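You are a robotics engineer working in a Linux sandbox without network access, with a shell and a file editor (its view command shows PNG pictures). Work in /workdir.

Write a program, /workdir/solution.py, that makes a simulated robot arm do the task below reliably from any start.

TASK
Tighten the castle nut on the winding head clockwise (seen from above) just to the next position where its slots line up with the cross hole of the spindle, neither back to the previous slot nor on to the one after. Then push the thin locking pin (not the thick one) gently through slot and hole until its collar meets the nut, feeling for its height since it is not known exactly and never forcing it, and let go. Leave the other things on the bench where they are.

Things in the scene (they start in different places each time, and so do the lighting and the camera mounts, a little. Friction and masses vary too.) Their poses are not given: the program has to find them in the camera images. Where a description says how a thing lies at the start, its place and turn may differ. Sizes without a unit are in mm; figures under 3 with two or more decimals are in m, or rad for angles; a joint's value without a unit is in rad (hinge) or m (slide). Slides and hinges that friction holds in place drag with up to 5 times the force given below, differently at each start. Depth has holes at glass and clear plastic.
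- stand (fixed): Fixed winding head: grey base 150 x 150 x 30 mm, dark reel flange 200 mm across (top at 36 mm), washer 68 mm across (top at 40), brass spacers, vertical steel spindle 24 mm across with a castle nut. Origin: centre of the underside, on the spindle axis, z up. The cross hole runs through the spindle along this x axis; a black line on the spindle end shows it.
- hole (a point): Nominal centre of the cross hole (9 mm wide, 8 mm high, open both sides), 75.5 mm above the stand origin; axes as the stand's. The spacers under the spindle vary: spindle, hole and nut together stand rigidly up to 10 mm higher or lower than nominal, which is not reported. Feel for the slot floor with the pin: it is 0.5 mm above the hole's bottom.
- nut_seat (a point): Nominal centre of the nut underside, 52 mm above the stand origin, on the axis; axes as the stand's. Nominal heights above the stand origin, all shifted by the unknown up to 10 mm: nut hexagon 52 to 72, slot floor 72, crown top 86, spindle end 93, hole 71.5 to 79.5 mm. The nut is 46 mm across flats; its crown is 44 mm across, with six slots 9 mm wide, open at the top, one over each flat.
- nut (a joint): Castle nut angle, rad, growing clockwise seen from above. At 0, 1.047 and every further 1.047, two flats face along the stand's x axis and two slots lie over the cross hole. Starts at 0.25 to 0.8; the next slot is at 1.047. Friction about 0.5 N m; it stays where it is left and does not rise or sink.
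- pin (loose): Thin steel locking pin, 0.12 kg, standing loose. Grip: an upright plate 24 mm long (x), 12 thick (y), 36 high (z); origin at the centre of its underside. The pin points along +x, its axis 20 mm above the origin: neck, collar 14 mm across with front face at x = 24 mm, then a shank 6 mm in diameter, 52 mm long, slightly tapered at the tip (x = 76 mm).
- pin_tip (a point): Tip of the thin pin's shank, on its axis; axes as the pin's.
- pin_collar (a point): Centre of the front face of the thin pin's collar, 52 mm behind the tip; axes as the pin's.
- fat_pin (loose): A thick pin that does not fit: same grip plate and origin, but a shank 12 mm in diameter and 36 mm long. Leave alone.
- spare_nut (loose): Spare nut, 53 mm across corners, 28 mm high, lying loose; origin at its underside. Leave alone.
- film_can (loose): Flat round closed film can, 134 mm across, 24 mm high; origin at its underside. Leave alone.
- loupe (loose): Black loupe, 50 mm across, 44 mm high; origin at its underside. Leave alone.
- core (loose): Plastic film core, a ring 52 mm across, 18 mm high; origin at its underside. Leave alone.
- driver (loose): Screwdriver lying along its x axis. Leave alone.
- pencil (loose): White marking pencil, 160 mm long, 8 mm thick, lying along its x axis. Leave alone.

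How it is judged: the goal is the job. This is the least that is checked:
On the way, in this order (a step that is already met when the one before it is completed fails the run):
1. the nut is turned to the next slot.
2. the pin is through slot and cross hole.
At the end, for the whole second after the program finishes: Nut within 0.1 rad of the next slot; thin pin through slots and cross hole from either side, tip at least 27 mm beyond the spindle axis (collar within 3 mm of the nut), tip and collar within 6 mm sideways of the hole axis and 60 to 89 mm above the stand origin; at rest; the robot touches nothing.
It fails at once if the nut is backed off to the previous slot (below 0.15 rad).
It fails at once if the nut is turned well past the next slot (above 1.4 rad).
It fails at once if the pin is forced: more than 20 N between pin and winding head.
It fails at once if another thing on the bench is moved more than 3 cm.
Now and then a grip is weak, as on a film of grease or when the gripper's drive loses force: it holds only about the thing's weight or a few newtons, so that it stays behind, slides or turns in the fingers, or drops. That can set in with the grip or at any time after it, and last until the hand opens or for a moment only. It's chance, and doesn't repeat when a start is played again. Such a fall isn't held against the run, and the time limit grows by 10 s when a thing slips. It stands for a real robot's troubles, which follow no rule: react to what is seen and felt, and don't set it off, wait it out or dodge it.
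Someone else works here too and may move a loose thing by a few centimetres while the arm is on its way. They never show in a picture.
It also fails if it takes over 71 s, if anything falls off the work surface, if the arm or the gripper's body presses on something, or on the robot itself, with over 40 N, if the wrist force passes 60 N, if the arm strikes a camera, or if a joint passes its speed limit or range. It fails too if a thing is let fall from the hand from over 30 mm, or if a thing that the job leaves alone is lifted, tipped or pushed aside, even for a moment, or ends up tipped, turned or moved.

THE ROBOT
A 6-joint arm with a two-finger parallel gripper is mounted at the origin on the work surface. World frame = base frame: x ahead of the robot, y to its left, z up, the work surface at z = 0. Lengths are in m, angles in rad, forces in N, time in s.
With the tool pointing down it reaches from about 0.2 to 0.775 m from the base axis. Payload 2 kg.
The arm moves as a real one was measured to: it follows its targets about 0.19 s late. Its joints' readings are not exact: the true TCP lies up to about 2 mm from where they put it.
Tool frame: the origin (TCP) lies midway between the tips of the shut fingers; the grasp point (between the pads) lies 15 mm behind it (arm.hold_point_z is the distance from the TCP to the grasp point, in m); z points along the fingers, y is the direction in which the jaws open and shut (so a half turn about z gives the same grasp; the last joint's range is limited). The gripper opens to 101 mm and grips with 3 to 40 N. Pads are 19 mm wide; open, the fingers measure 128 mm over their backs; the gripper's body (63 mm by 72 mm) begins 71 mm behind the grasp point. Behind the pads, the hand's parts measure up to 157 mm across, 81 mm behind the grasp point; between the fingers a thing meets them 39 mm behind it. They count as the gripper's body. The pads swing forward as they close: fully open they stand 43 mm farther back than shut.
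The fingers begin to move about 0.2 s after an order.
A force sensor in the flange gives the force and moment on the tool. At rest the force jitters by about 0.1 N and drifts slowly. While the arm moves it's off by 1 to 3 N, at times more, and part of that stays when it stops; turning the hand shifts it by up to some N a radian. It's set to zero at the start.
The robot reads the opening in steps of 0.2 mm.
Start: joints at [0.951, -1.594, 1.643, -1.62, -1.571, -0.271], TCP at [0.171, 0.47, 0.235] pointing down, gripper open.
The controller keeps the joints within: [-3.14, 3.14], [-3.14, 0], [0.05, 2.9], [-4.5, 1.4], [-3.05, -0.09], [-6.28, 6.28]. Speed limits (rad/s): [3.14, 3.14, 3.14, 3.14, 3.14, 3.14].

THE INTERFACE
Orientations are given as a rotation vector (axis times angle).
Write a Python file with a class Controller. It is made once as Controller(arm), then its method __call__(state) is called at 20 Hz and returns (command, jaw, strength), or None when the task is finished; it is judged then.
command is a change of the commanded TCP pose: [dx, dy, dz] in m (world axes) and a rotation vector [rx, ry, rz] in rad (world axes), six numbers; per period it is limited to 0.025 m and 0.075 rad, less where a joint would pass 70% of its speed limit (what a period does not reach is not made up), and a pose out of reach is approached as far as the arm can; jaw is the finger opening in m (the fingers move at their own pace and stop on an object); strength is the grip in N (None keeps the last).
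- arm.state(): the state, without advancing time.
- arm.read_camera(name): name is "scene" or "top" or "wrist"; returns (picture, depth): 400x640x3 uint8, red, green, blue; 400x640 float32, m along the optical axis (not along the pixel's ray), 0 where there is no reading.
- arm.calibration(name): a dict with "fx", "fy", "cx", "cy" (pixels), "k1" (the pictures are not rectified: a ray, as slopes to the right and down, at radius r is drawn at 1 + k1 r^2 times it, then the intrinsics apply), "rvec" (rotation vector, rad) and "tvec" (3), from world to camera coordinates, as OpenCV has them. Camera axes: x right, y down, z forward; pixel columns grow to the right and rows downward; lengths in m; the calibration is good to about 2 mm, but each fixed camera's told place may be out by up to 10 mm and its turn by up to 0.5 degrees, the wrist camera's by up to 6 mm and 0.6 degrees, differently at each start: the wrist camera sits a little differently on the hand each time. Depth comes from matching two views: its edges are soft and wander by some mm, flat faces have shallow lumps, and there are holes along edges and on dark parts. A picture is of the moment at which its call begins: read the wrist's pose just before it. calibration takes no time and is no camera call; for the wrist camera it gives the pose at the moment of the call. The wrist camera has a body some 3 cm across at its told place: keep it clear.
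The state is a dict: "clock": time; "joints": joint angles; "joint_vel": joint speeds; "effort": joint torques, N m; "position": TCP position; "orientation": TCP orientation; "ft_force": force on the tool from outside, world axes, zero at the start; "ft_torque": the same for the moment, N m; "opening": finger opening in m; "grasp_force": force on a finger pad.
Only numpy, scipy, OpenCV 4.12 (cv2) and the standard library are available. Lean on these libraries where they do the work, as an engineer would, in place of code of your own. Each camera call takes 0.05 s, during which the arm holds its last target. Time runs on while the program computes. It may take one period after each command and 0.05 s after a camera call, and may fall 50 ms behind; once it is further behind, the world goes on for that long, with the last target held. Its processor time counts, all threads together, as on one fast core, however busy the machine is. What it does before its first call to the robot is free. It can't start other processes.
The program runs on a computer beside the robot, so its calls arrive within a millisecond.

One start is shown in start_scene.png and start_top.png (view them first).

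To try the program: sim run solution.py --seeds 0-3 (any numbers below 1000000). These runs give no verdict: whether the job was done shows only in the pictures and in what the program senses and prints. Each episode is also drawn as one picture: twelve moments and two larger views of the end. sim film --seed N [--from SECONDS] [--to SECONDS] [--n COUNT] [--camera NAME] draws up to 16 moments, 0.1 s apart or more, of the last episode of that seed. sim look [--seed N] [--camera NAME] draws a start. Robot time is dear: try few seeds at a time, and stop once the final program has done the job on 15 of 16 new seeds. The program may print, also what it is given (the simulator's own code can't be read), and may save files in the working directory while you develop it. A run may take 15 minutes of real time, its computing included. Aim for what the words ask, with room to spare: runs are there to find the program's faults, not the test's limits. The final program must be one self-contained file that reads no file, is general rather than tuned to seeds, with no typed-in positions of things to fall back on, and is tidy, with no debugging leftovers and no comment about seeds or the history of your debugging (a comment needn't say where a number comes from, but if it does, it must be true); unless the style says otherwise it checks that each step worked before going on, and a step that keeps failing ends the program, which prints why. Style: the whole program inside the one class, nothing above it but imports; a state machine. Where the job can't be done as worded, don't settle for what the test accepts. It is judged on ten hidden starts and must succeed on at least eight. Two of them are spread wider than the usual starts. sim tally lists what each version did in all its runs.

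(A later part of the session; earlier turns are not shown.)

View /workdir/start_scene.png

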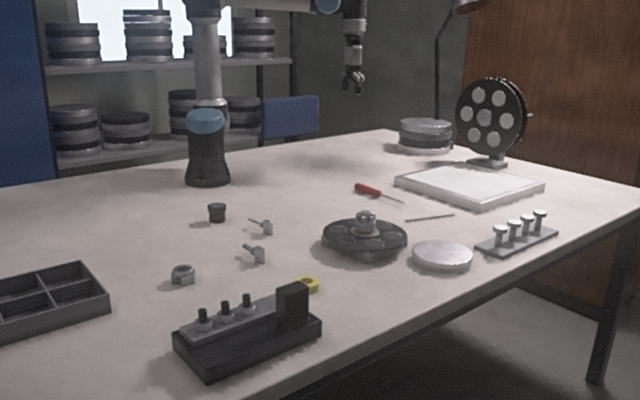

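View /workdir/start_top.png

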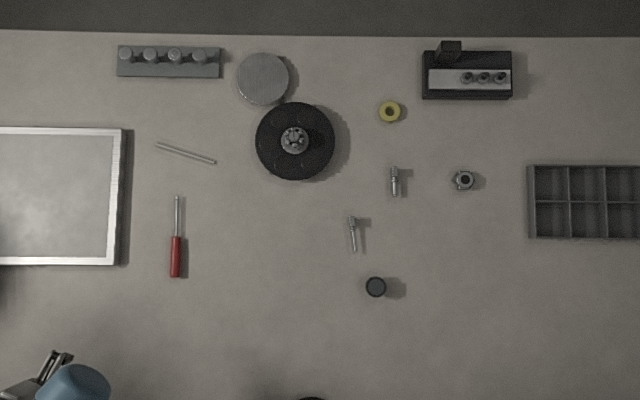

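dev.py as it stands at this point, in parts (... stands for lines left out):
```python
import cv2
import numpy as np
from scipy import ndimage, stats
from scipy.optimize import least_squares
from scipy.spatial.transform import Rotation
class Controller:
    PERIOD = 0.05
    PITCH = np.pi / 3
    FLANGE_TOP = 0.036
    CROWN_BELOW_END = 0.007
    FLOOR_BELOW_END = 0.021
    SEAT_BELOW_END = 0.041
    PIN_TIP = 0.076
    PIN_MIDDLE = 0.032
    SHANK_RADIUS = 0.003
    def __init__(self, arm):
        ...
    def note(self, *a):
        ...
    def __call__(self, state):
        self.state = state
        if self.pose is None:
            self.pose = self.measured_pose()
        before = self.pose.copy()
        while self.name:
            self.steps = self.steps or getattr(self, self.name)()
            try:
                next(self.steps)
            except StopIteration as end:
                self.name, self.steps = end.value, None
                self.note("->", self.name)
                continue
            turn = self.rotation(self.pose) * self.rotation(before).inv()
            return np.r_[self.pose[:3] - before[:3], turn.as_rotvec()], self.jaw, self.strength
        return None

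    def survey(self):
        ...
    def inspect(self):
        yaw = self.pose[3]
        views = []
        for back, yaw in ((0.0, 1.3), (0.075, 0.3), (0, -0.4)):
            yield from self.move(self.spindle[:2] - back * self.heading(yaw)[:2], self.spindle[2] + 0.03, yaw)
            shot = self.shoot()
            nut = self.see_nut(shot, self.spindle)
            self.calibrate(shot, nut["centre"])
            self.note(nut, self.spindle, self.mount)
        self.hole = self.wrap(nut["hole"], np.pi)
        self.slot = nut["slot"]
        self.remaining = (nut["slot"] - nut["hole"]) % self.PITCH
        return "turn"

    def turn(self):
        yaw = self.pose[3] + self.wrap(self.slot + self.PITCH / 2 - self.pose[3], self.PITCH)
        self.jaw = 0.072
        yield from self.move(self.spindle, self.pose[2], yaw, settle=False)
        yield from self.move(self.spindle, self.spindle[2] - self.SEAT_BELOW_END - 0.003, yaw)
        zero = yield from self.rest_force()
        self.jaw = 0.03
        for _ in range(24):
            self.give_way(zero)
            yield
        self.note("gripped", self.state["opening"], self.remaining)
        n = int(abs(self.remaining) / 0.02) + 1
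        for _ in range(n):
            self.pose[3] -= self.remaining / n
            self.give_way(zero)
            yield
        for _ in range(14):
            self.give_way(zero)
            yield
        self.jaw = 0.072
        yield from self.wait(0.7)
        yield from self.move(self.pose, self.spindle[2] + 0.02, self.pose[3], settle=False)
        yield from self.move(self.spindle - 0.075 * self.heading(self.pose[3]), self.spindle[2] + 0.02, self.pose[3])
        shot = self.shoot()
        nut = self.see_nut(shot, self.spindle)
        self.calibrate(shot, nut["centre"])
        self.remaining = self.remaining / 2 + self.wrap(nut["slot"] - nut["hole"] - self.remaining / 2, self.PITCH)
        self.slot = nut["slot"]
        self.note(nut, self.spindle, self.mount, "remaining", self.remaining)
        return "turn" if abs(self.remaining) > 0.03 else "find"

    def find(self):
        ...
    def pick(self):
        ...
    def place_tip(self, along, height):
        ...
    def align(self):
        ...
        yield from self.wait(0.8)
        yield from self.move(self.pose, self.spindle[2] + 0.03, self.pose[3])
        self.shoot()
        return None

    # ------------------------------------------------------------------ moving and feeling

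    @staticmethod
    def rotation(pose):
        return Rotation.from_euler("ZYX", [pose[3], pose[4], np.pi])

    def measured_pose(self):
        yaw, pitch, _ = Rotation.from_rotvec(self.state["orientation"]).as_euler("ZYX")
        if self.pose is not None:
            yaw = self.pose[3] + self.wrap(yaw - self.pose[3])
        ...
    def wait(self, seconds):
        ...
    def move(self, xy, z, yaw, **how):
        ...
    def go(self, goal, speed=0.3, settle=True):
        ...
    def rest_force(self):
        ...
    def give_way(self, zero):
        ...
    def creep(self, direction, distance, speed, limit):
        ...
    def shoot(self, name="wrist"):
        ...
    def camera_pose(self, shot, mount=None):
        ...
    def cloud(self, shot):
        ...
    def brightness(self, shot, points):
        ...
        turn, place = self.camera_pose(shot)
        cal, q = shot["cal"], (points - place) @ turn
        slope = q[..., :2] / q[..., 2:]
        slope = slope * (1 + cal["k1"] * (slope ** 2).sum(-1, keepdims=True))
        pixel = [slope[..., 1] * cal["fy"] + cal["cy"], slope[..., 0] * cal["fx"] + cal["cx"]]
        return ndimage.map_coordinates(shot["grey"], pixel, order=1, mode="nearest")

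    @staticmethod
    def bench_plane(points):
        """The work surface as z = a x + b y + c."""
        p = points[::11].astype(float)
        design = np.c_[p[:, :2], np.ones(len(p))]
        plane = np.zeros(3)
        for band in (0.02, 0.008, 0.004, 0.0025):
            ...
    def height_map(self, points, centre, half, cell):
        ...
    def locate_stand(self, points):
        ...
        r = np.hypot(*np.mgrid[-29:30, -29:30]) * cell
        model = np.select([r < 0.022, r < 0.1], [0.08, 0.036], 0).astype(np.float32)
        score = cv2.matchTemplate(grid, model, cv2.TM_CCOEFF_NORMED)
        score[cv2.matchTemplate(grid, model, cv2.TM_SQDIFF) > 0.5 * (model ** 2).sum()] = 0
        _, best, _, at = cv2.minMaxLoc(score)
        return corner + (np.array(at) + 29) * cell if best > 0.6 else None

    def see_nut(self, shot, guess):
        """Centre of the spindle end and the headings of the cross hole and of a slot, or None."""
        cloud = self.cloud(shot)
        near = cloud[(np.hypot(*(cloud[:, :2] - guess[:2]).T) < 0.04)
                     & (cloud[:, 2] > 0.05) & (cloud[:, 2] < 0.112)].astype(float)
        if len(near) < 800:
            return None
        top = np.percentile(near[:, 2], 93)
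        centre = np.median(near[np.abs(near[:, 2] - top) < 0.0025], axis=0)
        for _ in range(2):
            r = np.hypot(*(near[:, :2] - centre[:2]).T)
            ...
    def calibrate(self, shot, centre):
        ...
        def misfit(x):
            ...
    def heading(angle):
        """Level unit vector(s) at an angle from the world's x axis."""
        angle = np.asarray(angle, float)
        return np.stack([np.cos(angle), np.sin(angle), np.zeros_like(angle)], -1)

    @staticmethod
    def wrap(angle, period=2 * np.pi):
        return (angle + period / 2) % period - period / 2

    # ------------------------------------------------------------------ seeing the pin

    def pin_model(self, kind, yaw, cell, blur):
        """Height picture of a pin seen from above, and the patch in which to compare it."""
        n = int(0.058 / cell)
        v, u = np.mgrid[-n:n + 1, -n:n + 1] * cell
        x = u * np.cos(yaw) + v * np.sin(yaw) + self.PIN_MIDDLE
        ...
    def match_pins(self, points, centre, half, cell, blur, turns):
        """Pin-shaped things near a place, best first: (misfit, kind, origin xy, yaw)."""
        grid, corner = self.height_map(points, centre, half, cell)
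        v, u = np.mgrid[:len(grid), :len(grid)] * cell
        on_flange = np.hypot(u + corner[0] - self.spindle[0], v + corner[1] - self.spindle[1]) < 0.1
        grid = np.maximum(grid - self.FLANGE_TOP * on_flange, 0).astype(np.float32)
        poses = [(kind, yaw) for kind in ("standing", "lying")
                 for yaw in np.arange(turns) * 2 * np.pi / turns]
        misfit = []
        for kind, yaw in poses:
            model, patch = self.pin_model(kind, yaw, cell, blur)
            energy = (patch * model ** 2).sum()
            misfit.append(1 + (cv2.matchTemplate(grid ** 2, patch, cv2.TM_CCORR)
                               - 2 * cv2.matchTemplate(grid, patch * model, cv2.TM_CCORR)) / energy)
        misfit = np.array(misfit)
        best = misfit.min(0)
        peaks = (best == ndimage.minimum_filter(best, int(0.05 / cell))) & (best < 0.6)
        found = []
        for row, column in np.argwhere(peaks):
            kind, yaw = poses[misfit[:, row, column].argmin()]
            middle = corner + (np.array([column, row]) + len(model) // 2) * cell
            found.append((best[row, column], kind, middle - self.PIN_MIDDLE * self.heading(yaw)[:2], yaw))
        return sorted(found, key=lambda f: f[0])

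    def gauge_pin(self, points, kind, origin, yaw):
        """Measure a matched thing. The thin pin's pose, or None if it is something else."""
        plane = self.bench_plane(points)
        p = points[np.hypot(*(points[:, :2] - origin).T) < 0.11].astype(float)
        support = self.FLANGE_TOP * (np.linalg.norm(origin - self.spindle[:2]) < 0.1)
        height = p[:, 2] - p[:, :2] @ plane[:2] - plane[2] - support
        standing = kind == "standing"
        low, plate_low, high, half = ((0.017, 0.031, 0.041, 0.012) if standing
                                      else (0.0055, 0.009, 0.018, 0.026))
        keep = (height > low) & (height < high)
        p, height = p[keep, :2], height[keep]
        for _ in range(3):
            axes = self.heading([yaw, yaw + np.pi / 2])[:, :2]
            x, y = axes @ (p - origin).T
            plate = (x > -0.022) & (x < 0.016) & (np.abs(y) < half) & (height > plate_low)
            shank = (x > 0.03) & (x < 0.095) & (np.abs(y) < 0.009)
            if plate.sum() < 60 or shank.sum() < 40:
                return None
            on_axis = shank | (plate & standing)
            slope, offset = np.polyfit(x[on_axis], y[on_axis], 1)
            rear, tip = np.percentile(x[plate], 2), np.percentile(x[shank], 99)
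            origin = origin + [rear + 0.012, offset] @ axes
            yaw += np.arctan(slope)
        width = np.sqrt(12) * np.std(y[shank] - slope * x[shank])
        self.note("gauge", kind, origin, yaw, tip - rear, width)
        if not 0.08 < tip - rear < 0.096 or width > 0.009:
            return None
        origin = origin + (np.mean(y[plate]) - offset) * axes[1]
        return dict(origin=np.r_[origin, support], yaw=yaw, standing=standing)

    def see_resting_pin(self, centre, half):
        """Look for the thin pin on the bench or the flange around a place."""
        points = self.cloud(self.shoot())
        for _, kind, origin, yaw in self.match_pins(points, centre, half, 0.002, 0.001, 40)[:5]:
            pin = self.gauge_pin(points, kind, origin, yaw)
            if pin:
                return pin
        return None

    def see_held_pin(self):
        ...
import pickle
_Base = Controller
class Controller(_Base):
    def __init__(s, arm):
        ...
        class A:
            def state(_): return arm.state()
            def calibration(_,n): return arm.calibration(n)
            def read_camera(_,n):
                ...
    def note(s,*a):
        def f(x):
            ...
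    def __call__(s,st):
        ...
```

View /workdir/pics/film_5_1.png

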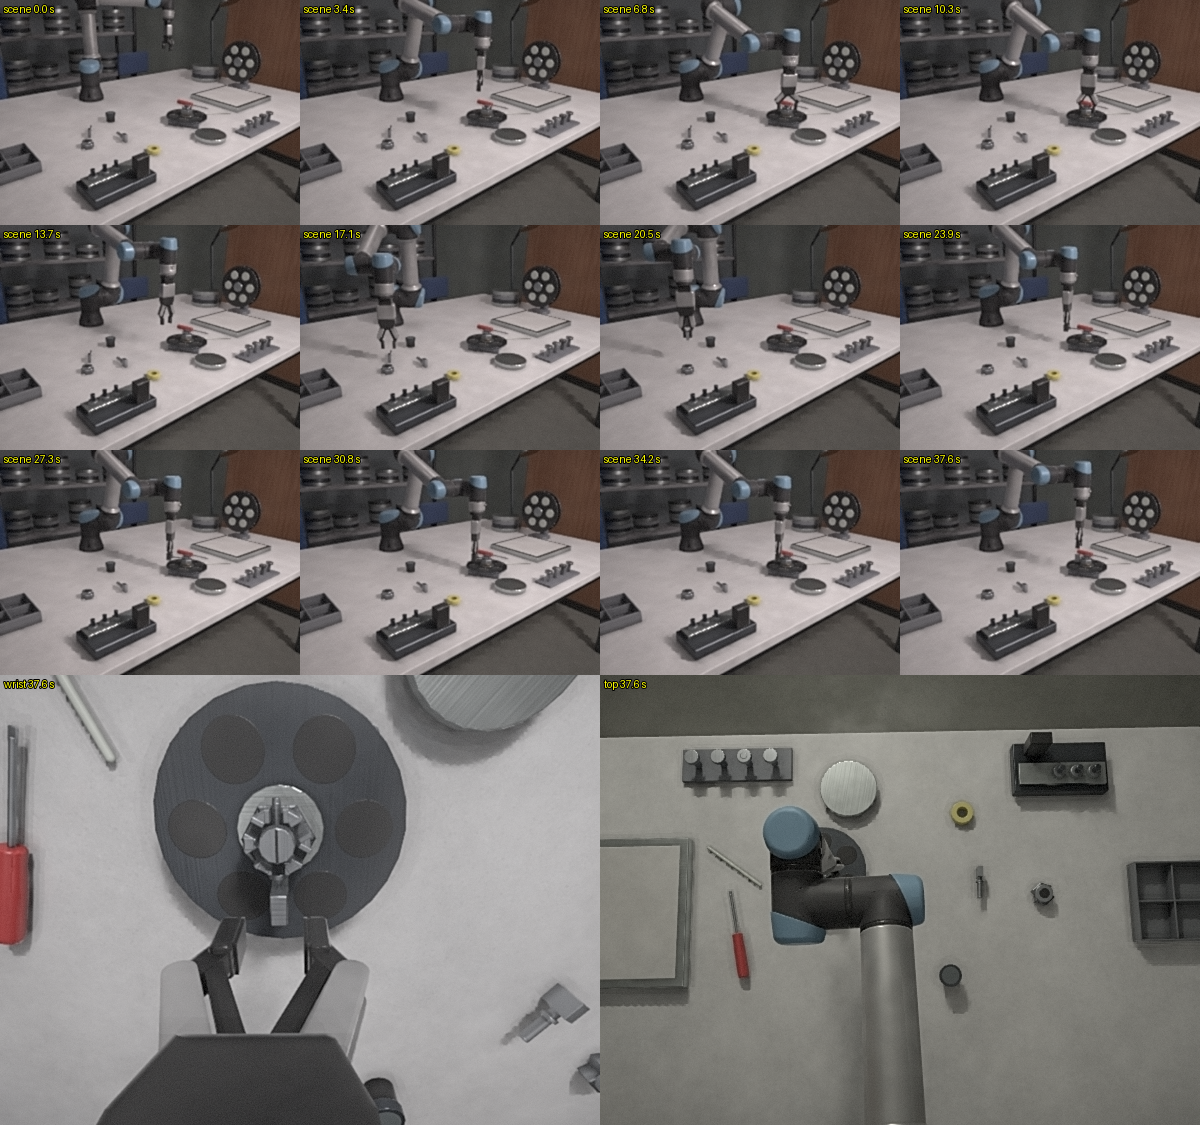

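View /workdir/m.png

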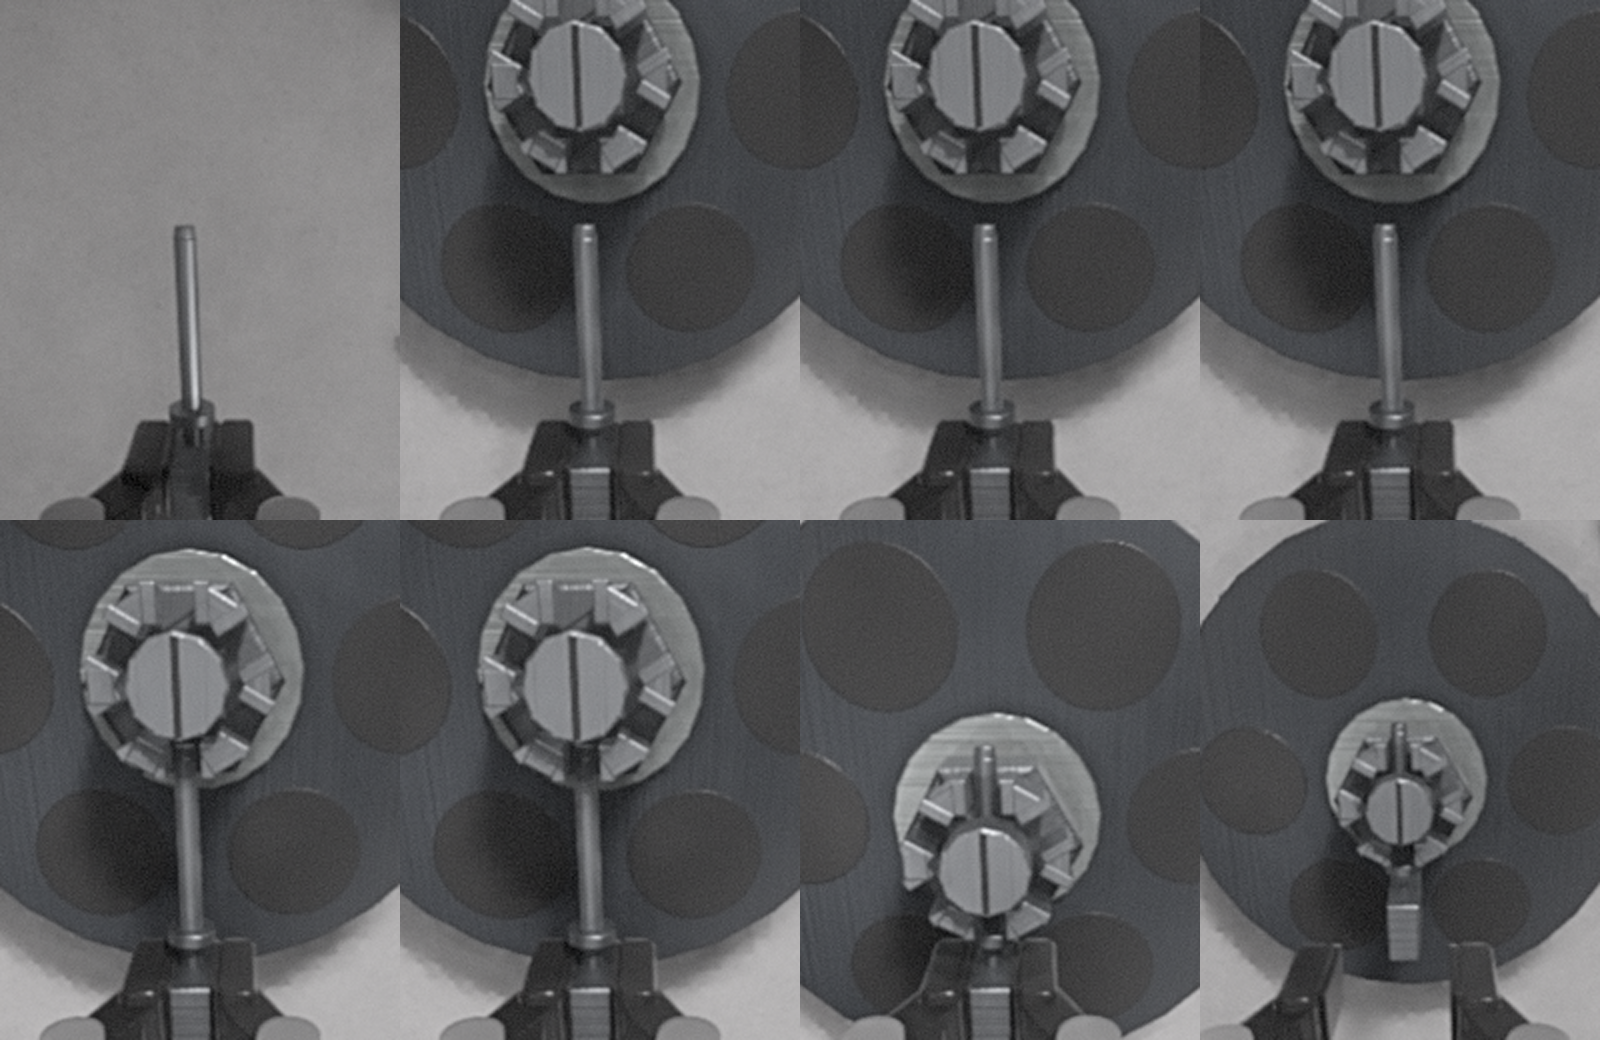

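```bash
cd /workdir; cat > main.part <<'E'
import cv2
import numpy as np
from scipy import ndimage, stats
from scipy.optimize import least_squares
from scipy.spatial.transform import Rotation


class Controller:
    """Turns the castle nut to its next slot and locks it with the thin pin.

    A state machine. Each state is a generator method that edits the commanded pose
    [x, y, z, yaw, pitch], yields once per control period and returns the next state
    (None ends the program):

        survey > inspect_nut > grip_nut > turn_nut > check_nut > find_pin > aim_at_pin
        > pick_pin > carry_pin > align_pin > feel_floor > push_pin > release_pin > check_pin

    set_pin_down and nudge_pin are recoveries. The pin is held pointing along the tool's
    x axis, where the wrist camera looks straight down on its tip.
    """

    PERIOD = 0.05
    TRIES = 4                   # failures of one step that end the program
    REACH = (0.22, 0.765)
    UP = np.array([0.0, 0.0, 1.0])

    # Winding head. Heights on it are taken from the spindle end, which the camera measures.
    PITCH = np.pi / 3
    FLANGE_TOP = 0.036
    FLANGE_RADIUS = 0.1
    HIGHEST_END = 0.103
    CROWN_BELOW_END = 0.007
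    FLOOR_BELOW_END = 0.021
    SEAT_BELOW_END = 0.041
    NUT_TOLERANCE = 0.025

    # Thin pin, along its axis from the centre of the grip plate.
    PIN_TIP = 0.076
    PIN_MIDDLE = 0.032
    PIN_GRIP = 0.0025
    SHANK_RADIUS = 0.003

    # Places of the pin's tip along the cross hole, from the spindle axis.
    TIP_IN_SLOT = -0.0155
    TIP_IN_HOLE = -0.005
    TIP_SEATED = 0.029

    def __init__(self, arm):
        cv2.setNumThreads(1)
        self.arm = arm
        self.current, self.steps, self.failures = self.survey, None, {}
        self.state = self.pose = self.home = None
        self.jaw, self.strength = 0.1, 40
        self.rays = {}              # per camera, the ray of each pixel
        self.mount = np.zeros(6)    # wrist camera's mounting error: turn and shift
        self.sightings = []         # views of the spindle that the mount is fitted to
        self.spindle = None         # centre of the spindle end
        self.hole = None            # heading in which the pin goes in
        self.slot = None            # heading of one of the nut's slots
        self.to_turn = None         # clockwise angle still to turn the nut
        self.places = []            # where to look for the pin: (xy, yaw, height of the hand)
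        self.spot = None            # free place on the bench where the pin may be set down
        self.pin = None             # the pin at rest
        self.held = None            # the pin in the hand: tip and direction in tool axes
        self.width = None           # opening on the gripped thing
        self.seated = False         # the collar was felt against the nut
        self.depth = None           # place of the released pin's tip along the hole

    def __call__(self, state):
        self.state = state
        if self.pose is None:
            self.pose = self.measured_pose()
            self.home = self.pose.copy()
        before = self.pose.copy()
        while self.current:
            self.steps = self.steps or self.current()
            try:
                next(self.steps)
            except StopIteration as end:
                self.current, self.steps = end.value, None
                self.note("->", end.value and end.value.__name__)
                continue
            turn = self.rotation(self.pose) * self.rotation(before).inv()
            return np.r_[self.pose[:3] - before[:3], turn.as_rotvec()], self.jaw, self.strength
        return None

    def retry(self, why, then, tries=TRIES):
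        """Count a failed step; go on with a recovery state, or stop if it keeps failing."""
        self.failures[why] = self.failures.get(why, 0) + 1
        if self.failures[why] >= tries:
            print(f"Stopped: {why} ({tries} times).")
            return None
        print(f"{self.state['clock']:.1f} s: {why}; trying again.")
        return then

    # ------------------------------------------------------------------ states: the nut

    def survey(self):
        """Find the winding head and things shaped like the pin in the top camera."""
        if np.abs(self.pose - self.home).max() > 0.01:
            yield from self.move(self.pose, self.home[2], self.pose[3], settle=False)
            yield from self.go(self.home)
        points = self.cloud(self.shoot("top"))
        yield
        if self.hole is None:
            axis = self.locate_stand(points)
            if axis is None:
                return self.retry("the winding head is not in the top view", self.survey)
            self.spindle = np.r_[axis, self.HIGHEST_END]
        matches = self.match_pins(points, (0.3, 0.0), 0.6, 0.004, 0.004, 18)
        self.places = [(origin + self.PIN_MIDDLE * self.heading(yaw)[:2], yaw, 0.125)
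                       for _, _, origin, yaw in matches
                       if self.REACH[0] < np.linalg.norm(origin) < self.REACH[1] + 0.02][:4]
        self.note(self.spindle, [m[:2] for m in matches[:4]], self.places[:2])
        return self.inspect_nut if self.hole is None else self.find_pin

    def inspect_nut(self):
        """Look at the nut from three sides, which also calibrates the wrist camera's mount."""
        for back, turn in ((0.0, 0.0), (0.06, -0.8), (0.02, -1.6)):
            yaw = self.home[3] + turn
            yield from self.move(self.spindle - back * self.heading(yaw), self.spindle[2] + 0.03, yaw)
            nut = self.look_at_nut()
        if nut is None or len(self.sightings) < 3:
            return self.retry("the nut cannot be made out", self.inspect_nut)
        outward = np.arctan2(self.spindle[1], self.spindle[0])
        self.hole = outward + self.wrap(nut["hole"] - outward, np.pi)
        self.slot = nut["slot"]
        self.to_turn = (nut["slot"] - nut["hole"]) % self.PITCH
        return self.grip_nut

    def grip_nut(self):
        """Take the hexagon by two flats."""
        yaw = self.pose[3] + self.wrap(self.slot + self.PITCH / 2 - self.pose[3], self.PITCH)
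        self.jaw = 0.072
        yield from self.move(self.spindle, self.spindle[2] + 0.01, yaw)
        # At this opening the fingertips stand back, so they close just above the nut's underside.
        height = self.spindle[2] - self.SEAT_BELOW_END - 0.003
        if not (yield from self.move(self.spindle, height, yaw, speed=0.1, guard=12)):
            return self.retry("the hand was stopped above the nut", self.check_nut)
        yield from self.close_hand()
        self.note("nut", self.width, self.to_turn)
        if not 0.043 < self.width < 0.0475:
            return self.retry("the fingers are not on the nut's flats", self.check_nut)
        return self.turn_nut

    def turn_nut(self):
        """Turn about the spindle; stop if the fingers ride up the hexagon's corners."""
        zero = self.free_force
        n = int(abs(self.to_turn) / 0.02) + 1
        for i in range(n + 9):
            if i < n:
                self.pose[3] -= self.to_turn / n
            self.give_way(self.state["ft_force"] - zero)
            yield
            if self.state["opening"] > self.width + 0.003:
                self.pose[3] = self.measured_pose()[3]
                break
        self.note("turned", self.state["opening"], self.state["ft_torque"][2])
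        return self.check_nut

    def check_nut(self):
        """Let go and see whether the slots lie over the hole."""
        yield from self.open_hand(0.072)
        yaw, height = self.pose[3], self.spindle[2] + 0.02
        yield from self.move(self.pose, height, yaw, settle=False)
        yield from self.move(self.spindle - 0.06 * self.heading(yaw), height, yaw)
        nut = self.look_at_nut()
        if nut is None:
            return self.retry("the nut cannot be made out", self.check_nut)
        self.hole += self.wrap(nut["hole"] - self.hole, np.pi)
        self.slot = nut["slot"]
        halfway = self.to_turn / 2
        self.to_turn = halfway + self.wrap(self.slot - self.hole - halfway, self.PITCH)
        self.note("left", self.to_turn)
        if abs(self.to_turn) > self.NUT_TOLERANCE:
            return self.retry("the slots are not over the hole", self.grip_nut, tries=6)
        return self.find_pin

    # ------------------------------------------------------------------ states: fetching the pin

    def find_pin(self):
        """Look at one likely place after another until the thin pin is seen."""
        while self.places:
            place, yaw, height = self.places.pop(0)
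            yaw = self.handy_yaw(yaw)
            height = max(height, self.spindle[2] + 0.03)
            yield from self.move(self.pose, max(self.pose[2], self.spindle[2] + 0.02),
                                 self.pose[3], settle=False)
            self.jaw = 0.03
            yield from self.move(self.within_reach(place - 0.04 * self.heading(yaw)[:2]), height, yaw)
            self.pin = self.see_resting_pin(place, 0.2)
            if self.pin:
                return self.aim_at_pin
        return self.retry("the thin pin is not to be seen", self.survey, tries=3)

    def aim_at_pin(self):
        """Hover over the plate until a fresh look agrees, for the pin may have been moved."""
        self.jaw = 0.03 if self.pin["standing"] else 0.054
        for _ in range(3):
            yaw = self.pose[3] + self.wrap(self.pin["yaw"] - self.pose[3])
            grip = self.pin["origin"] + self.PIN_GRIP * self.heading(yaw)
            if np.linalg.norm(grip[:2]) > self.REACH[1] + 0.01:
                print("Stopped: the thin pin is out of reach.")
                return None
            if np.linalg.norm(grip[:2] - self.pose[:2]) > 0.04 or abs(yaw - self.pose[3]) > 0.5:
                yield from self.move(grip, self.pose[2], yaw, settle=False)
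            yield from self.move(grip, grip[2] + 0.06, yaw)
            before, self.pin = self.pin, self.see_resting_pin(grip + 0.03 * self.heading(yaw), 0.12)
            if self.pin is None:
                break
            if (np.linalg.norm(self.pin["origin"] - before["origin"]) < 0.005
                    and abs(self.wrap(self.pin["yaw"] - yaw)) < 0.1):
                return self.pick_pin
        self.search_around(grip)
        return self.retry("the pin is not where it was seen", self.find_pin)

    def pick_pin(self):
        """Grip the plate, lift, and see that the pin came along squarely."""
        yaw = self.pose[3] + self.wrap(self.pin["yaw"] - self.pose[3])
        grip = self.pin["origin"] + self.PIN_GRIP * self.heading(yaw)
        standing = self.pin["standing"]
        self.held = None
        self.search_around(grip)
        yield from self.move(grip, self.pose[2], yaw, settle=False)
        if not (yield from self.move(grip, grip[2] + (0.006 if standing else 0.0), yaw,
                                     speed=0.08, guard=10)):
            return self.retry("the hand was stopped above the pin", self.find_pin)
        yield from self.close_hand()
        self.note("pin", self.width)
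        if abs(self.width - (0.012 if standing else 0.036)) > 0.003:
            yield from self.open_hand(self.width + 0.018)
            return self.retry("the fingers are not on the pin's plate", self.find_pin)
        if grip[2] == 0:
            self.spot = (grip, yaw)
        yield from self.move(grip, self.spindle[2] + 0.04, yaw, speed=0.15)
        self.held = self.see_held_pin()
        if self.held is None or abs(self.held[1][2]) > 0.1:
            return self.retry("the pin slipped when lifted", self.set_pin_down)
        return self.carry_pin

    def carry_pin(self):
        """Bring the pin in line with the cross hole, high above the nut."""
        goal = self.tip_pose(-0.04, self.spindle[2] + 0.04 - self.held[0][2])
        if not (yield from self.go(goal, holding=True)):
            return self.retry("the pin slipped on the way", self.set_pin_down)
        return self.align_pin

    def set_pin_down(self):
        """After a slip: stand the pin on the bench if it is still in the hand, then look for it."""
        yield from self.wait(0.3)
        if self.state["opening"] > 0.002:
            place, yaw = self.spot
            yield from self.go(np.r_[self.pose[:2], self.spindle[2] + 0.04, self.pose[3:]],
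                               speed=0.1, settle=False)
            self.width = self.state["opening"]
            yield from self.move(place, self.pose[2], self.handy_yaw(yaw), holding=True)
        if self.state["opening"] > 0.002:
            self.held = self.see_held_pin()
            height, pitch = 0.085, 0.0
            if self.held:
                tip, direction = self.held
                pitch = -np.arctan2(direction[2], direction[0])
                below = -self.rotation([0, 0, 0, 0, pitch]).apply(tip)[2]
                height = below + (0.02 if self.pin["standing"] else 0.007) + 0.006
            yield from self.go(np.r_[self.pose[:2], height, self.pose[3], pitch], speed=0.15)
            yield from self.creep(-self.UP, height - 0.003, 0.012, 3)
            yield from self.open_hand(self.state["opening"] + 0.02)
            yield from self.go(self.pose + [0, 0, 0.05, 0, 0], settle=False)
        self.search_around(self.pose[:3] + 0.02 * self.heading(self.pose[3]))
        return self.find_pin

    # ------------------------------------------------------------------ states: locking the nut

    def align_pin(self):
        """Measure pin and spindle from the same pose and put the tip over the near slot."""
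        for along, above in ((-0.028, 0.024), (self.TIP_IN_SLOT, 0.012)):
            if not self.pin_is_firm():
                return self.retry("the pin moved in the fingers", self.set_pin_down)
            yield from self.go(self.tip_pose(along, self.spindle[2] + above))
            if along != self.TIP_IN_SLOT:
                nut = self.see_nut(self.shoot())
                self.note("again", nut and (nut["centre"] - self.spindle, nut["hole"]))
                if nut and np.linalg.norm(nut["centre"] - self.spindle) < 0.003:
                    self.spindle = (self.spindle + nut["centre"]) / 2
        if not self.pin_is_firm():
            return self.retry("the pin moved in the fingers", self.set_pin_down)
        return self.feel_floor

    def feel_floor(self):
        """Lower the tip into the open slot until it touches the floor, then lift it clear."""
        floor = self.spindle[2] - self.FLOOR_BELOW_END + self.SHANK_RADIUS
        yield from self.go(self.tip_pose(self.TIP_IN_SLOT, self.spindle[2] - 0.001))
        touched = yield from self.creep(-self.UP, self.tip()[2] - floor - 0.0025, 0.012, 3)
        if not touched:
            touched = yield from self.creep(-self.UP, 0.0055, 0.0025, 1.5)
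        self.note("floor", touched, self.tip()[2] - floor)
        if not touched or abs(self.tip()[2] - floor) > 0.002:
            yield from self.go(self.tip_pose(self.TIP_IN_SLOT, self.spindle[2] + 0.024), speed=0.05)
            return self.retry("the slot floor was not felt where it should be", self.align_pin)
        # Half of the 1.5 mm play in the hole, and what the touch bent the hand.
        self.pose[2] += 0.0011
        yield from self.wait(0.3)
        return self.push_pin

    def push_pin(self):
        """Push slowly along the hole until the collar meets the nut."""
        ahead = self.heading(self.hole)
        stopped = yield from self.creep(ahead, 0.025 - self.tip_depth(), 0.006, 3.5)
        if not stopped:
            stopped = yield from self.creep(ahead, 0.007, 0.003, 3.5)
        depth = self.tip_depth()
        self.note("push", stopped, depth)
        self.seated = stopped and abs(depth - self.TIP_SEATED) < 0.002
        if depth < self.TIP_IN_HOLE:
            yield from self.creep(-ahead, depth - self.TIP_IN_SLOT, 0.006, 6)
            yield from self.go(self.tip_pose(self.TIP_IN_SLOT, self.spindle[2] + 0.024), speed=0.05)
            return self.retry("the pin met the spindle instead of the hole", self.align_pin)
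        yield from self.wait(0.2)
        return self.release_pin

    def release_pin(self):
        """Open the fingers and rise clear of the pin."""
        yield from self.open_hand(self.width + 0.02)
        yield from self.go(np.r_[self.pose[:2], self.spindle[2] + 0.02, self.pose[3:]],
                           speed=0.1, settle=False)
        return self.check_pin

    def check_pin(self):
        """See that the pin stayed in, up to its collar."""
        ahead = self.heading(self.hole)
        yield from self.move(self.spindle - 0.08 * ahead, self.spindle[2] + 0.02, self.hole)
        self.depth = self.see_inserted_pin()
        self.note("depth", self.depth, self.seated)
        if self.depth is None:
            self.search_around(self.spindle - 0.06 * ahead)
            return self.retry("the pin is not in the hole", self.find_pin)
        if not self.seated or self.depth < self.TIP_SEATED - 0.002:
            return self.retry("the collar is not against the nut", self.nudge_pin)
        print("Done: the nut is at the next slot and the pin is in up to its collar.")
        return None

    def nudge_pin(self):
        """Push a pin that is partly in the rest of the way, with shut fingers behind its plate."""
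        ahead = self.heading(self.hole)
        behind = self.PIN_TIP + 0.012 + 0.0095      # from the tip to the TCP, when touching
        start = self.spindle + (self.depth - behind - 0.005) * ahead
        self.jaw = 0.0
        yield from self.move(start, self.pose[2], self.hole)
        self.seated = False
        if (yield from self.move(start, self.spindle[2] - self.FLOOR_BELOW_END - 0.004, self.hole,
                                 speed=0.06, guard=6)):
            stopped = yield from self.creep(ahead, self.TIP_SEATED - self.depth + 0.008, 0.005, 6)
            depth = (self.state["position"] - self.spindle) @ ahead + behind
            self.note("nudge", stopped, depth)
            self.seated = stopped and depth > self.TIP_SEATED - 0.003
            self.pose[:3] -= 0.004 * ahead
            yield from self.wait(0.3)
        yield from self.move(self.pose, self.spindle[2] + 0.02, self.hole, settle=False)
        return self.check_pin

    # ------------------------------------------------------------------ poses

    @staticmethod
    def heading(angle):
        """Level unit vector(s) at an angle from the world's x axis."""
        angle = np.asarray(angle, float)
        return np.stack([np.cos(angle), np.sin(angle), np.zeros_like(angle)], -1)

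    @staticmethod
    def wrap(angle, period=2 * np.pi):
        return (angle + period / 2) % period - period / 2

    @staticmethod
    def rotation(pose):
        return Rotation.from_euler("ZYX", [pose[3], pose[4], np.pi])

    def measured_pose(self):
        yaw, pitch, _ = Rotation.from_rotvec(self.state["orientation"]).as_euler("ZYX")
        if self.pose is not None:
            yaw = self.pose[3] + self.wrap(yaw - self.pose[3])
        return np.r_[self.state["position"], yaw, pitch]

    def handy_yaw(self, yaw):
        """The same heading, wound so that turning there and back to the hole is shortest."""
        middle = self.hole + np.clip((self.pose[3] - self.hole) / 2, -0.6, 0.6)
        return middle + self.wrap(yaw - middle)

    def within_reach(self, xy):
        radius = np.linalg.norm(xy)
        return xy * np.clip(radius, *self.REACH) / radius

    def search_around(self, place):
        """Plan to look for the pin at a place, then beyond it and short of it."""
        yaw = self.pose[3]
        self.places = [(place[:2] + shift * self.heading(yaw)[:2], yaw, height)
                       for shift, height in ((0.0, 0.14), (0.12, 0.2), (-0.14, 0.2))]

    def tip_pose(self, along, height):
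        """Hand pose that holds the pin level, in line with the hole, with its tip as given."""
        tip, direction = self.held
        pose = np.r_[self.spindle[:2] + along * self.heading(self.hole)[:2], height,
                     self.hole, -np.arctan2(direction[2], direction[0])]
        pose[:3] -= self.rotation(pose).apply(tip)
        return pose

    def tip(self):
        return self.pose[:3] + self.rotation(self.pose).apply(self.held[0])

    def tip_depth(self):
        return (self.tip() - self.spindle) @ self.heading(self.hole)

    # ------------------------------------------------------------------ moving and feeling

    def wait(self, seconds):
        for _ in range(round(seconds / self.PERIOD)):
            yield

    def move(self, xy, z, yaw, **how):
        """Go to a pose with the tool pointing down."""
        return (yield from self.go(np.r_[xy[:2], z, yaw, 0.0], **how))

    def go(self, goal, speed=0.28, settle=True, guard=np.inf, holding=False):
        """Move smoothly. False if stopped by a force over guard or, when holding, by a slip."""
        zero = self.state["ft_force"]
        for _ in range(2):
            start = self.pose.copy()
            distance, angle = np.linalg.norm((goal - start)[:3]), np.linalg.norm((goal - start)[3:])
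            seconds = max(distance / speed, 1.8 * np.sqrt(distance), angle / 0.9, 0.6 * np.sqrt(angle))
            n = int(seconds / self.PERIOD) + 1
            for i in range(1, n + 1 + 14 * settle):
                u = min(i / n, 1)
                self.pose = start + u * u * (3 - 2 * u) * (goal - start)
                yield
                if np.linalg.norm(self.state["ft_force"] - zero) > guard:
                    self.pose = self.measured_pose()
                    return False
                if holding and self.state["opening"] < self.width - 0.003:
                    return False
                error = np.abs(self.measured_pose() - goal)
                if i >= n and error[:3].max() < 0.0002 and error[3:].max() < 0.002:
                    return True
            if not settle or error.max() < 0.003:
                break
            # The arm cut some steps short: start again from where it really is.
            self.note("resync", error)
            self.resync()
        return True

    def resync(self):
        measured = self.measured_pose()
        self.before[:] = self.pose = measured

    def rest_load(self):
        """Mean force and moment over a short pause, as the zero for what follows."""
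        loads = []
        for _ in range(4):
            yield
            loads.append([self.state["ft_force"], self.state["ft_torque"]])
        return np.mean(loads, axis=0)

    def give_way(self, force):
        """Shift the hand a little along a force that is clearly more than noise."""
        self.pose[:3] += np.clip((force - np.clip(force, -2, 2)) * 1e-5, -3e-4, 3e-4)

    def creep(self, direction, distance, speed, limit):
        """Move slowly, giving way sideways. True if stopped by a resistance over limit."""
        zero, _ = yield from self.rest_load()
        n = int(abs(distance) / speed / self.PERIOD) + 1
        for i in range(n + 4):
            if i < n:
                self.pose[:3] += direction * distance / n
            yield
            force = self.state["ft_force"] - zero
            if -force @ direction > limit or np.linalg.norm(force) > 10:
                self.pose[:3] += direction * ((self.state["position"] - self.pose[:3]) @ direction)
                return True
            self.give_way(force - direction * (force @ direction))
        return False

    def close_hand(self):
        """Shut the fingers, letting what they meet centre the hand, and note the opening."""
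        self.free_force, _ = yield from self.rest_load()
        self.jaw = 0.0
        openings = []
        while len(openings) < 12 or (np.ptp(openings[-5:]) > 0.0003 and len(openings) < 40):
            self.give_way(self.state["ft_force"] - self.free_force)
            yield
            openings.append(self.state["opening"])
        self.width = openings[-1]

    def open_hand(self, opening):
        self.jaw = opening
        for _ in range(20):
            yield
            if self.state["opening"] > opening - 0.002:
                break

E
python3 - <<'E'
s=open('main.part').read()
s=s.replace("        before = self.pose.copy()\n","        self.sent = self.pose.copy()\n").replace("self.rotation(before)","self.rotation(self.sent)").replace("self.pose[:3] - before[:3]","self.pose[:3] - self.sent[:3]")
s=s.replace('''            self.resync()
        return True

    def resync(self):
        measured = self.measured_pose()
        self.before[:] = self.pose = measured
''','''            self.pose = self.measured_pose()
            self.sent = self.pose.copy()
        return True
''').replace("self.state = self.pose = self.home = None","self.state = self.pose = self.sent = self.home = None")
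s=s.replace('''        self.seated = False         #''','''        self.free_force = None      # force reading just before gripping
        self.seated = False         #''')
open('main.part','w').write(s)
s=open('vis.part').read()
a=s.index("    @staticmethod\n    def heading");b=s.index("    # ------------------------------------------------------------------ seeing the pin")
s=s[:a]+'''    def look_at_nut(self):
        """Measure the nut and use the view to improve the calibration."""
        shot = self.shoot()
        nut = self.see_nut(shot)
        self.note(nut)
        if nut:
            self.calibrate(shot, nut["centre"])
        return nut

'''+s[b:]
s=s.replace("def see_nut(self, shot, guess)","def see_nut(self, shot)").replace('''guess[:2]).T) < 0.04)
                     & (cloud[:, 2] > 0.05) & (cloud[:, 2] < 0.112)]''','''self.spindle[:2]).T) < 0.04)
                     & (cloud[:, 2] > 0.05) & (cloud[:, 2] < self.spindle[2] + 0.01)]''')
s=s.replace('''        points = self.cloud(self.shoot())
        for _, kind''','''        shot = self.shoot()
        points = self.cloud(shot)
        points = points[points[:, 2] < shot["tcp"][2] - 0.005]
        for _, kind''')
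s=s.replace("origin = origin + [rear + 0.012, offset] @ axes","origin = origin + [(rear + tip) / 2 - self.PIN_MIDDLE, offset] @ axes")
s=s.replace("self.spindle[1]) < 0.1\n","self.spindle[1]) < self.FLANGE_RADIUS\n").replace("self.spindle[:2]) < 0.1)","self.spindle[:2]) < self.FLANGE_RADIUS)")
s+='''
    def pin_is_firm(self):
        """Measure the held pin again; False if it has shifted since the last look."""
        before, self.held = self.held, self.see_held_pin()
        return self.held is not None and np.linalg.norm(self.held[0] - before[0]) < 0.003

    def see_inserted_pin(self):
        """Place along the hole of the released pin's tip, from its plate; None if not there."""
        p = self.cloud(self.shoot()) - self.spindle
        along, side = self.heading([self.hole, self.hole + np.pi / 2]) @ p.T
        above_axis = p[:, 2] + self.FLOOR_BELOW_END - self.SHANK_RADIUS
        corridor = (along < -0.03) & (along > -0.11) & (np.abs(side) < 0.012) & (above_axis < 0.024)
        if (corridor & (above_axis > -0.006)).sum() < 150:
            return None
        top = np.percentile(above_axis[corridor & (above_axis > -0.006)], 90)
        plate = corridor & (above_axis > top - 0.004)
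        rear, front = np.percentile(along[plate], [2, 98])
        beyond = (along > 0.013) & (along < 0.035) & (np.abs(side) < 0.003) & (np.abs(above_axis - 0.003) < 0.002)
        self.note("inserted", rear, front, top, np.median(side[plate]), beyond.sum() and np.percentile(along[beyond], 98))
        if not 0.017 < front - rear < 0.03:
            return None
        return (rear + front) / 2 + self.PIN_TIP
'''
open('vis.part','w').write(s)
s=open('dbg.part').read().replace("s.name","(s.current and s.current.__name__)")
open('dbg.part','w').write(s)
E
cat main.part vis.part dbg.part > dev.py; sim run dev.py --seeds 2-5
```

```text
seed 2: ran (39.38 s, 0.13 s of it while the program computed)
  peaks (forces smoothed over 0.04 s; joint_speed as a share of its limit): {'wrist_N': 7.62, 'joint_speed': 0.43}; upsets: ['pin was moved 19 mm at 12.5 s']
  printed:
    0.1 [0.632 0.09  0.103] [[0.2084, 'standing'], [0.2624, 'standing'], [0.2767, 'standing'], [0.28, 'lying']] [[([ 0.468, -0.108]), 3.4907, 0.125], [([ 0.528, -0.088]), 0.3491, 0.125]]
    0.1 -> inspect_nut
    2.8 {'centre': ([0.6213, 0.084 , 0.0931]), 'hole': 2.6424, 'slot': -0.0959}
    4.1 {'centre': ([0.618 , 0.0853, 0.095 ]), 'hole': 2.6524, 'slot': -0.1167}
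    5.5 {'centre': ([0.6199, 0.0882, 0.0951]), 'hole': 2.6624, 'slot': -0.102}
    5.5 -> grip_nut
    8.2 nut 0.045 0.3772
    8.2 -> turn_nut
    9.6 turned 0.045 0.9845
    9.6 -> check_nut
    11.4 {'centre': ([0.6215, 0.0884, 0.095 ]), 'hole': 2.6524, 'slot': -0.4923}
    11.4 left -0.0031
    11.4 -> find_pin
    13.9 gauge standing [ 0.508  -0.1048] 3.4328 0.0845 0.0041
    13.9 -> aim_at_pin
    15.0 gauge standing [ 0.5068 -0.1046] 3.4526 0.0843 0.0051
    15.0 -> pick_pin
    17.1 pin 0.0109
    18.5 held [ 0.0719  0.     -0.0139] 0.0036 23
    18.5 -> carry_pin
    21.6 -> align_pin
    21.6 held [ 0.0717  0.0001 -0.0139] 0.0049 23
    22.4 again [([-0.0005,  0.0005,  0.    ]), 2.6574]
    22.4 held [ 0.0718  0.0001 -0.014 ] 0.0019 23
    23.2 held [ 0.0721  0.0001 -0.014 ] 0.0012 23
    23.2 -> feel_floor
    27.0 floor True -0.0003
    27.3 -> push_pin
    36.1 push True 0.0281
    36.3 -> release_pin
    37.2 -> check_pin
    38.0 inserted -0.0585 -0.0365 0.0149 0.0004 0.0267
    38.0 depth 0.0285 True
    Done: the nut is at the next slot and the pin is in up to its collar.
    38.0 -> None
    logs/99874.pkl
seed 3: ran (42.37 s, 0.17 s of it while the program computed)
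  peaks (forces smoothed over 0.04 s; joint_speed as a share of its limit): {'wrist_N': 8.01, 'joint_speed': 0.49}; upsets: ['pin was moved 25 mm at 13.4 s']
  printed:
    0.1 [0.552 0.094 0.103] [[0.1705, 'standing'], [0.2585, 'lying'], [0.2897, 'standing'], [0.3033, 'standing']] [[([ 0.64 , -0.224]), 2.7925, 0.125], [([0.536, 0.368]), 4.8869, 0.125]]
    0.1 -> inspect_nut
    2.5 {'centre': ([0.548 , 0.0975, 0.0864]), 'hole': 0.1005, 'slot': -0.3976}
    3.9 {'centre': ([0.5492, 0.0963, 0.0849]), 'hole': 0.1005, 'slot': -0.3979}
    5.2 {'centre': ([0.5468, 0.0963, 0.0849]), 'hole': 0.1005, 'slot': -0.3863}
    5.2 -> grip_nut
    8.2 nut 0.045 0.5604
    8.2 -> turn_nut
    10.1 turned 0.045 0.9849
    10.1 -> check_nut
    12.0 {'centre': ([0.5471, 0.0969, 0.0848]), 'hole': 0.0955, 'slot': 0.1084}
    12.0 left 0.0129
    12.0 -> find_pin
    16.0 gauge standing [ 0.65   -0.2027] 2.8787 0.084 0.0052
    16.0 -> aim_at_pin
    17.5 gauge standing [ 0.6508 -0.2018] 2.8825 0.0839 0.0048
    17.5 -> pick_pin
    19.6 pin 0.0109
    20.9 held [ 0.073   0.0001 -0.014 ] -0.0046 23
    20.9 -> carry_pin
    24.4 -> align_pin
    24.4 held [ 0.0728  0.0002 -0.0139] -0.0005 23
    25.2 again [([-0.0007,  0.0001,  0.0001]), 0.1005]
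    25.2 held [ 0.0728  0.     -0.0136] 0.0074 23
    26.0 held [ 0.0729  0.0001 -0.0137] 0.0093 23
    26.0 -> feel_floor
    29.8 floor True -0.0004
    30.1 -> push_pin
    39.0 push True 0.0285
    39.2 -> release_pin
    40.2 -> check_pin
    41.0 inserted -0.0579 -0.0363 0.0149 0.0004 0.0267
    41.0 depth 0.0289 True
    Done: the nut is at the next slot and the pin is in up to its collar.
    41.0 -> None
    logs/99874.pkl
seed 4: ran (68.99 s, 0.49 s of it while the program computed)
  peaks (forces smoothed over 0.04 s; joint_speed as a share of its limit): {'wrist_N': 6.45, 'joint_speed': 0.44}
  printed:
    0.1 [0.656 0.018 0.103] [[0.3094, 'standing'], [0.3189, 'standing'], [0.3258, 'lying'], [0.335, 'lying']] [[([0.5 , 0.34]), 0.3491, 0.125], [([ 0.648, -0.2  ]), 5.9341, 0.125]]
    0.1 -> inspect_nut
    3.0 {'centre': ([0.6603, 0.0171, 0.0892]), 'hole': 2.6474, 'slot': 0.0881}
    4.3 {'centre': ([0.661 , 0.0164, 0.0951]), 'hole': 2.6474, 'slot': 0.0905}
    5.7 {'centre': ([0.6595, 0.0162, 0.0953]), 'hole': 2.6524, 'slot': 0.0952}
    5.7 -> grip_nut
    8.3 nut 0.045 0.5844
    8.3 -> turn_nut
    10.3 turned 0.045 0.892
    10.3 -> check_nut
    12.1 {'centre': ([0.6598, 0.0169, 0.095 ]), 'hole': 2.6474, 'slot': -0.4819}
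    12.1 left 0.0123
    12.1 -> find_pin
    26.0 s: the thin pin is not to be seen; trying again.
    26.0 -> survey
    30.8 [0.6597 0.0166 0.0952] [[0.2781, 'standing'], [0.3122, 'standing'], [0.314, 'standing'], [0.3191, 'lying']] [[([ 0.64, -0.2 ]), 5.9341, 0.125], [([ 0.456, -0.248]), 3.1416, 0.125]]
    30.8 -> find_pin
    37.7 gauge standing [ 0.4941 -0.2481] 3.1792 0.0857 0.0039
    37.7 -> aim_at_pin
    38.7 gauge standing [ 0.4935 -0.2482] 3.1778 0.0857 0.0048
    38.7 -> pick_pin
    40.9 pin 0.0117
    42.3 s: the pin slipped when lifted; trying again.
    42.3 -> set_pin_down
    42.6 -> find_pin
    43.4 gauge standing [ 0.4944 -0.2485] 3.172 0.0847 0.0041
    43.4 -> aim_at_pin
    44.5 gauge standing [ 0.4935 -0.2479] 3.1851 0.0853 0.0047
    44.5 -> pick_pin
    46.6 pin 0.0109
    48.0 held [ 0.0714 -0.     -0.0138] -0.0012 23
    48.0 -> carry_pin
    51.3 -> align_pin
    51.3 held [ 0.0714  0.0001 -0.0141] -0.0053 22
    52.1 again [([-0.0001,  0.0006,  0.    ]), 2.6474]
    52.1 held [ 0.0719 -0.0001 -0.0138] -0.0011 23
    52.9 held [ 0.072  -0.0001 -0.0138] 0.0024 23
    52.9 -> feel_floor
    56.7 floor True -0.0004
    57.0 -> push_pin
    65.7 push True 0.0278
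    65.9 -> release_pin
    66.8 -> check_pin
    67.6 inserted -0.0584 -0.0358 0.0148 0.0004 0.0271
    67.6 depth 0.0289 True
    Done: the nut is at the next slot and the pin is in up to its collar.
    67.6 -> None
    logs/99874.pkl
seed 5: ran (39.95 s, 0.15 s of it while the program computed)
  peaks (forces smoothed over 0.04 s; joint_speed as a share of its limit): {'wrist_N': 8.02, 'joint_speed': 0.42}
  printed:
    0.1 [0.568 0.206 0.103] [[0.2325, 'standing'], [0.3145, 'standing'], [0.315, 'standing'], [0.3326, 'lying']] [[([ 0.404, -0.284]), 3.4907, 0.125], [([ 0.464, -0.272]), 0.0, 0.125]]
    0.1 -> inspect_nut
    2.4 {'centre': ([0.5727, 0.2077, 0.08  ]), 'hole': 2.8766, 'slot': 0.364}
    3.7 {'centre': ([0.5738, 0.204 , 0.0838]), 'hole': 2.8816, 'slot': 0.3192}
    5.1 {'centre': ([0.5687, 0.2043, 0.0839]), 'hole': 2.8816, 'slot': 0.3252}
    5.1 -> grip_nut
    7.7 nut 0.045 0.5852
    7.7 -> turn_nut
    9.7 turned 0.045 0.842
    9.7 -> check_nut
    11.5 {'centre': ([0.5689, 0.2043, 0.0839]), 'hole': 2.8866, 'slot': -0.257}
    11.5 left -0.002
    11.5 -> find_pin
    14.3 gauge standing [ 0.4365 -0.2748] 3.551 0.0858 0.0047
    14.3 -> aim_at_pin
    15.3 gauge standing [ 0.4372 -0.2742] 3.5584 0.0852 0.0047
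    15.3 -> pick_pin
    17.4 pin 0.0109
    18.8 held [ 0.0725  0.0004 -0.0137] 0.0046 23
    18.8 -> carry_pin
    21.9 -> align_pin
    21.9 held [ 0.073   0.0004 -0.0135] 0.007 23
    22.8 again [([-0.0009,  0.0003,  0.0001]), 2.8816]
    22.8 held [ 0.0728  0.0004 -0.0138] -0.0031 23
    23.6 held [ 0.0731  0.0004 -0.0137] 0.0029 23
    23.6 -> feel_floor
    27.4 floor True -0.0004
    27.7 -> push_pin
    36.6 push True 0.0287
    36.9 -> release_pin
    37.8 -> check_pin
    38.6 inserted -0.0584 -0.0364 0.015 0.0005 0.0271
    38.6 depth 0.0286 True
    Done: the nut is at the next slot and the pin is in up to its collar.
    38.6 -> None
    logs/99874.pkl
seed 2 drawn, picture: /workdir/pics/film_9_2.png
seed 3 drawn, picture: /workdir/pics/film_9_3.png
seed 4 drawn, picture: /workdir/pics/film_9_4.png
seed 5 drawn, picture: /workdir/pics/film_9_5.png
4 run
```

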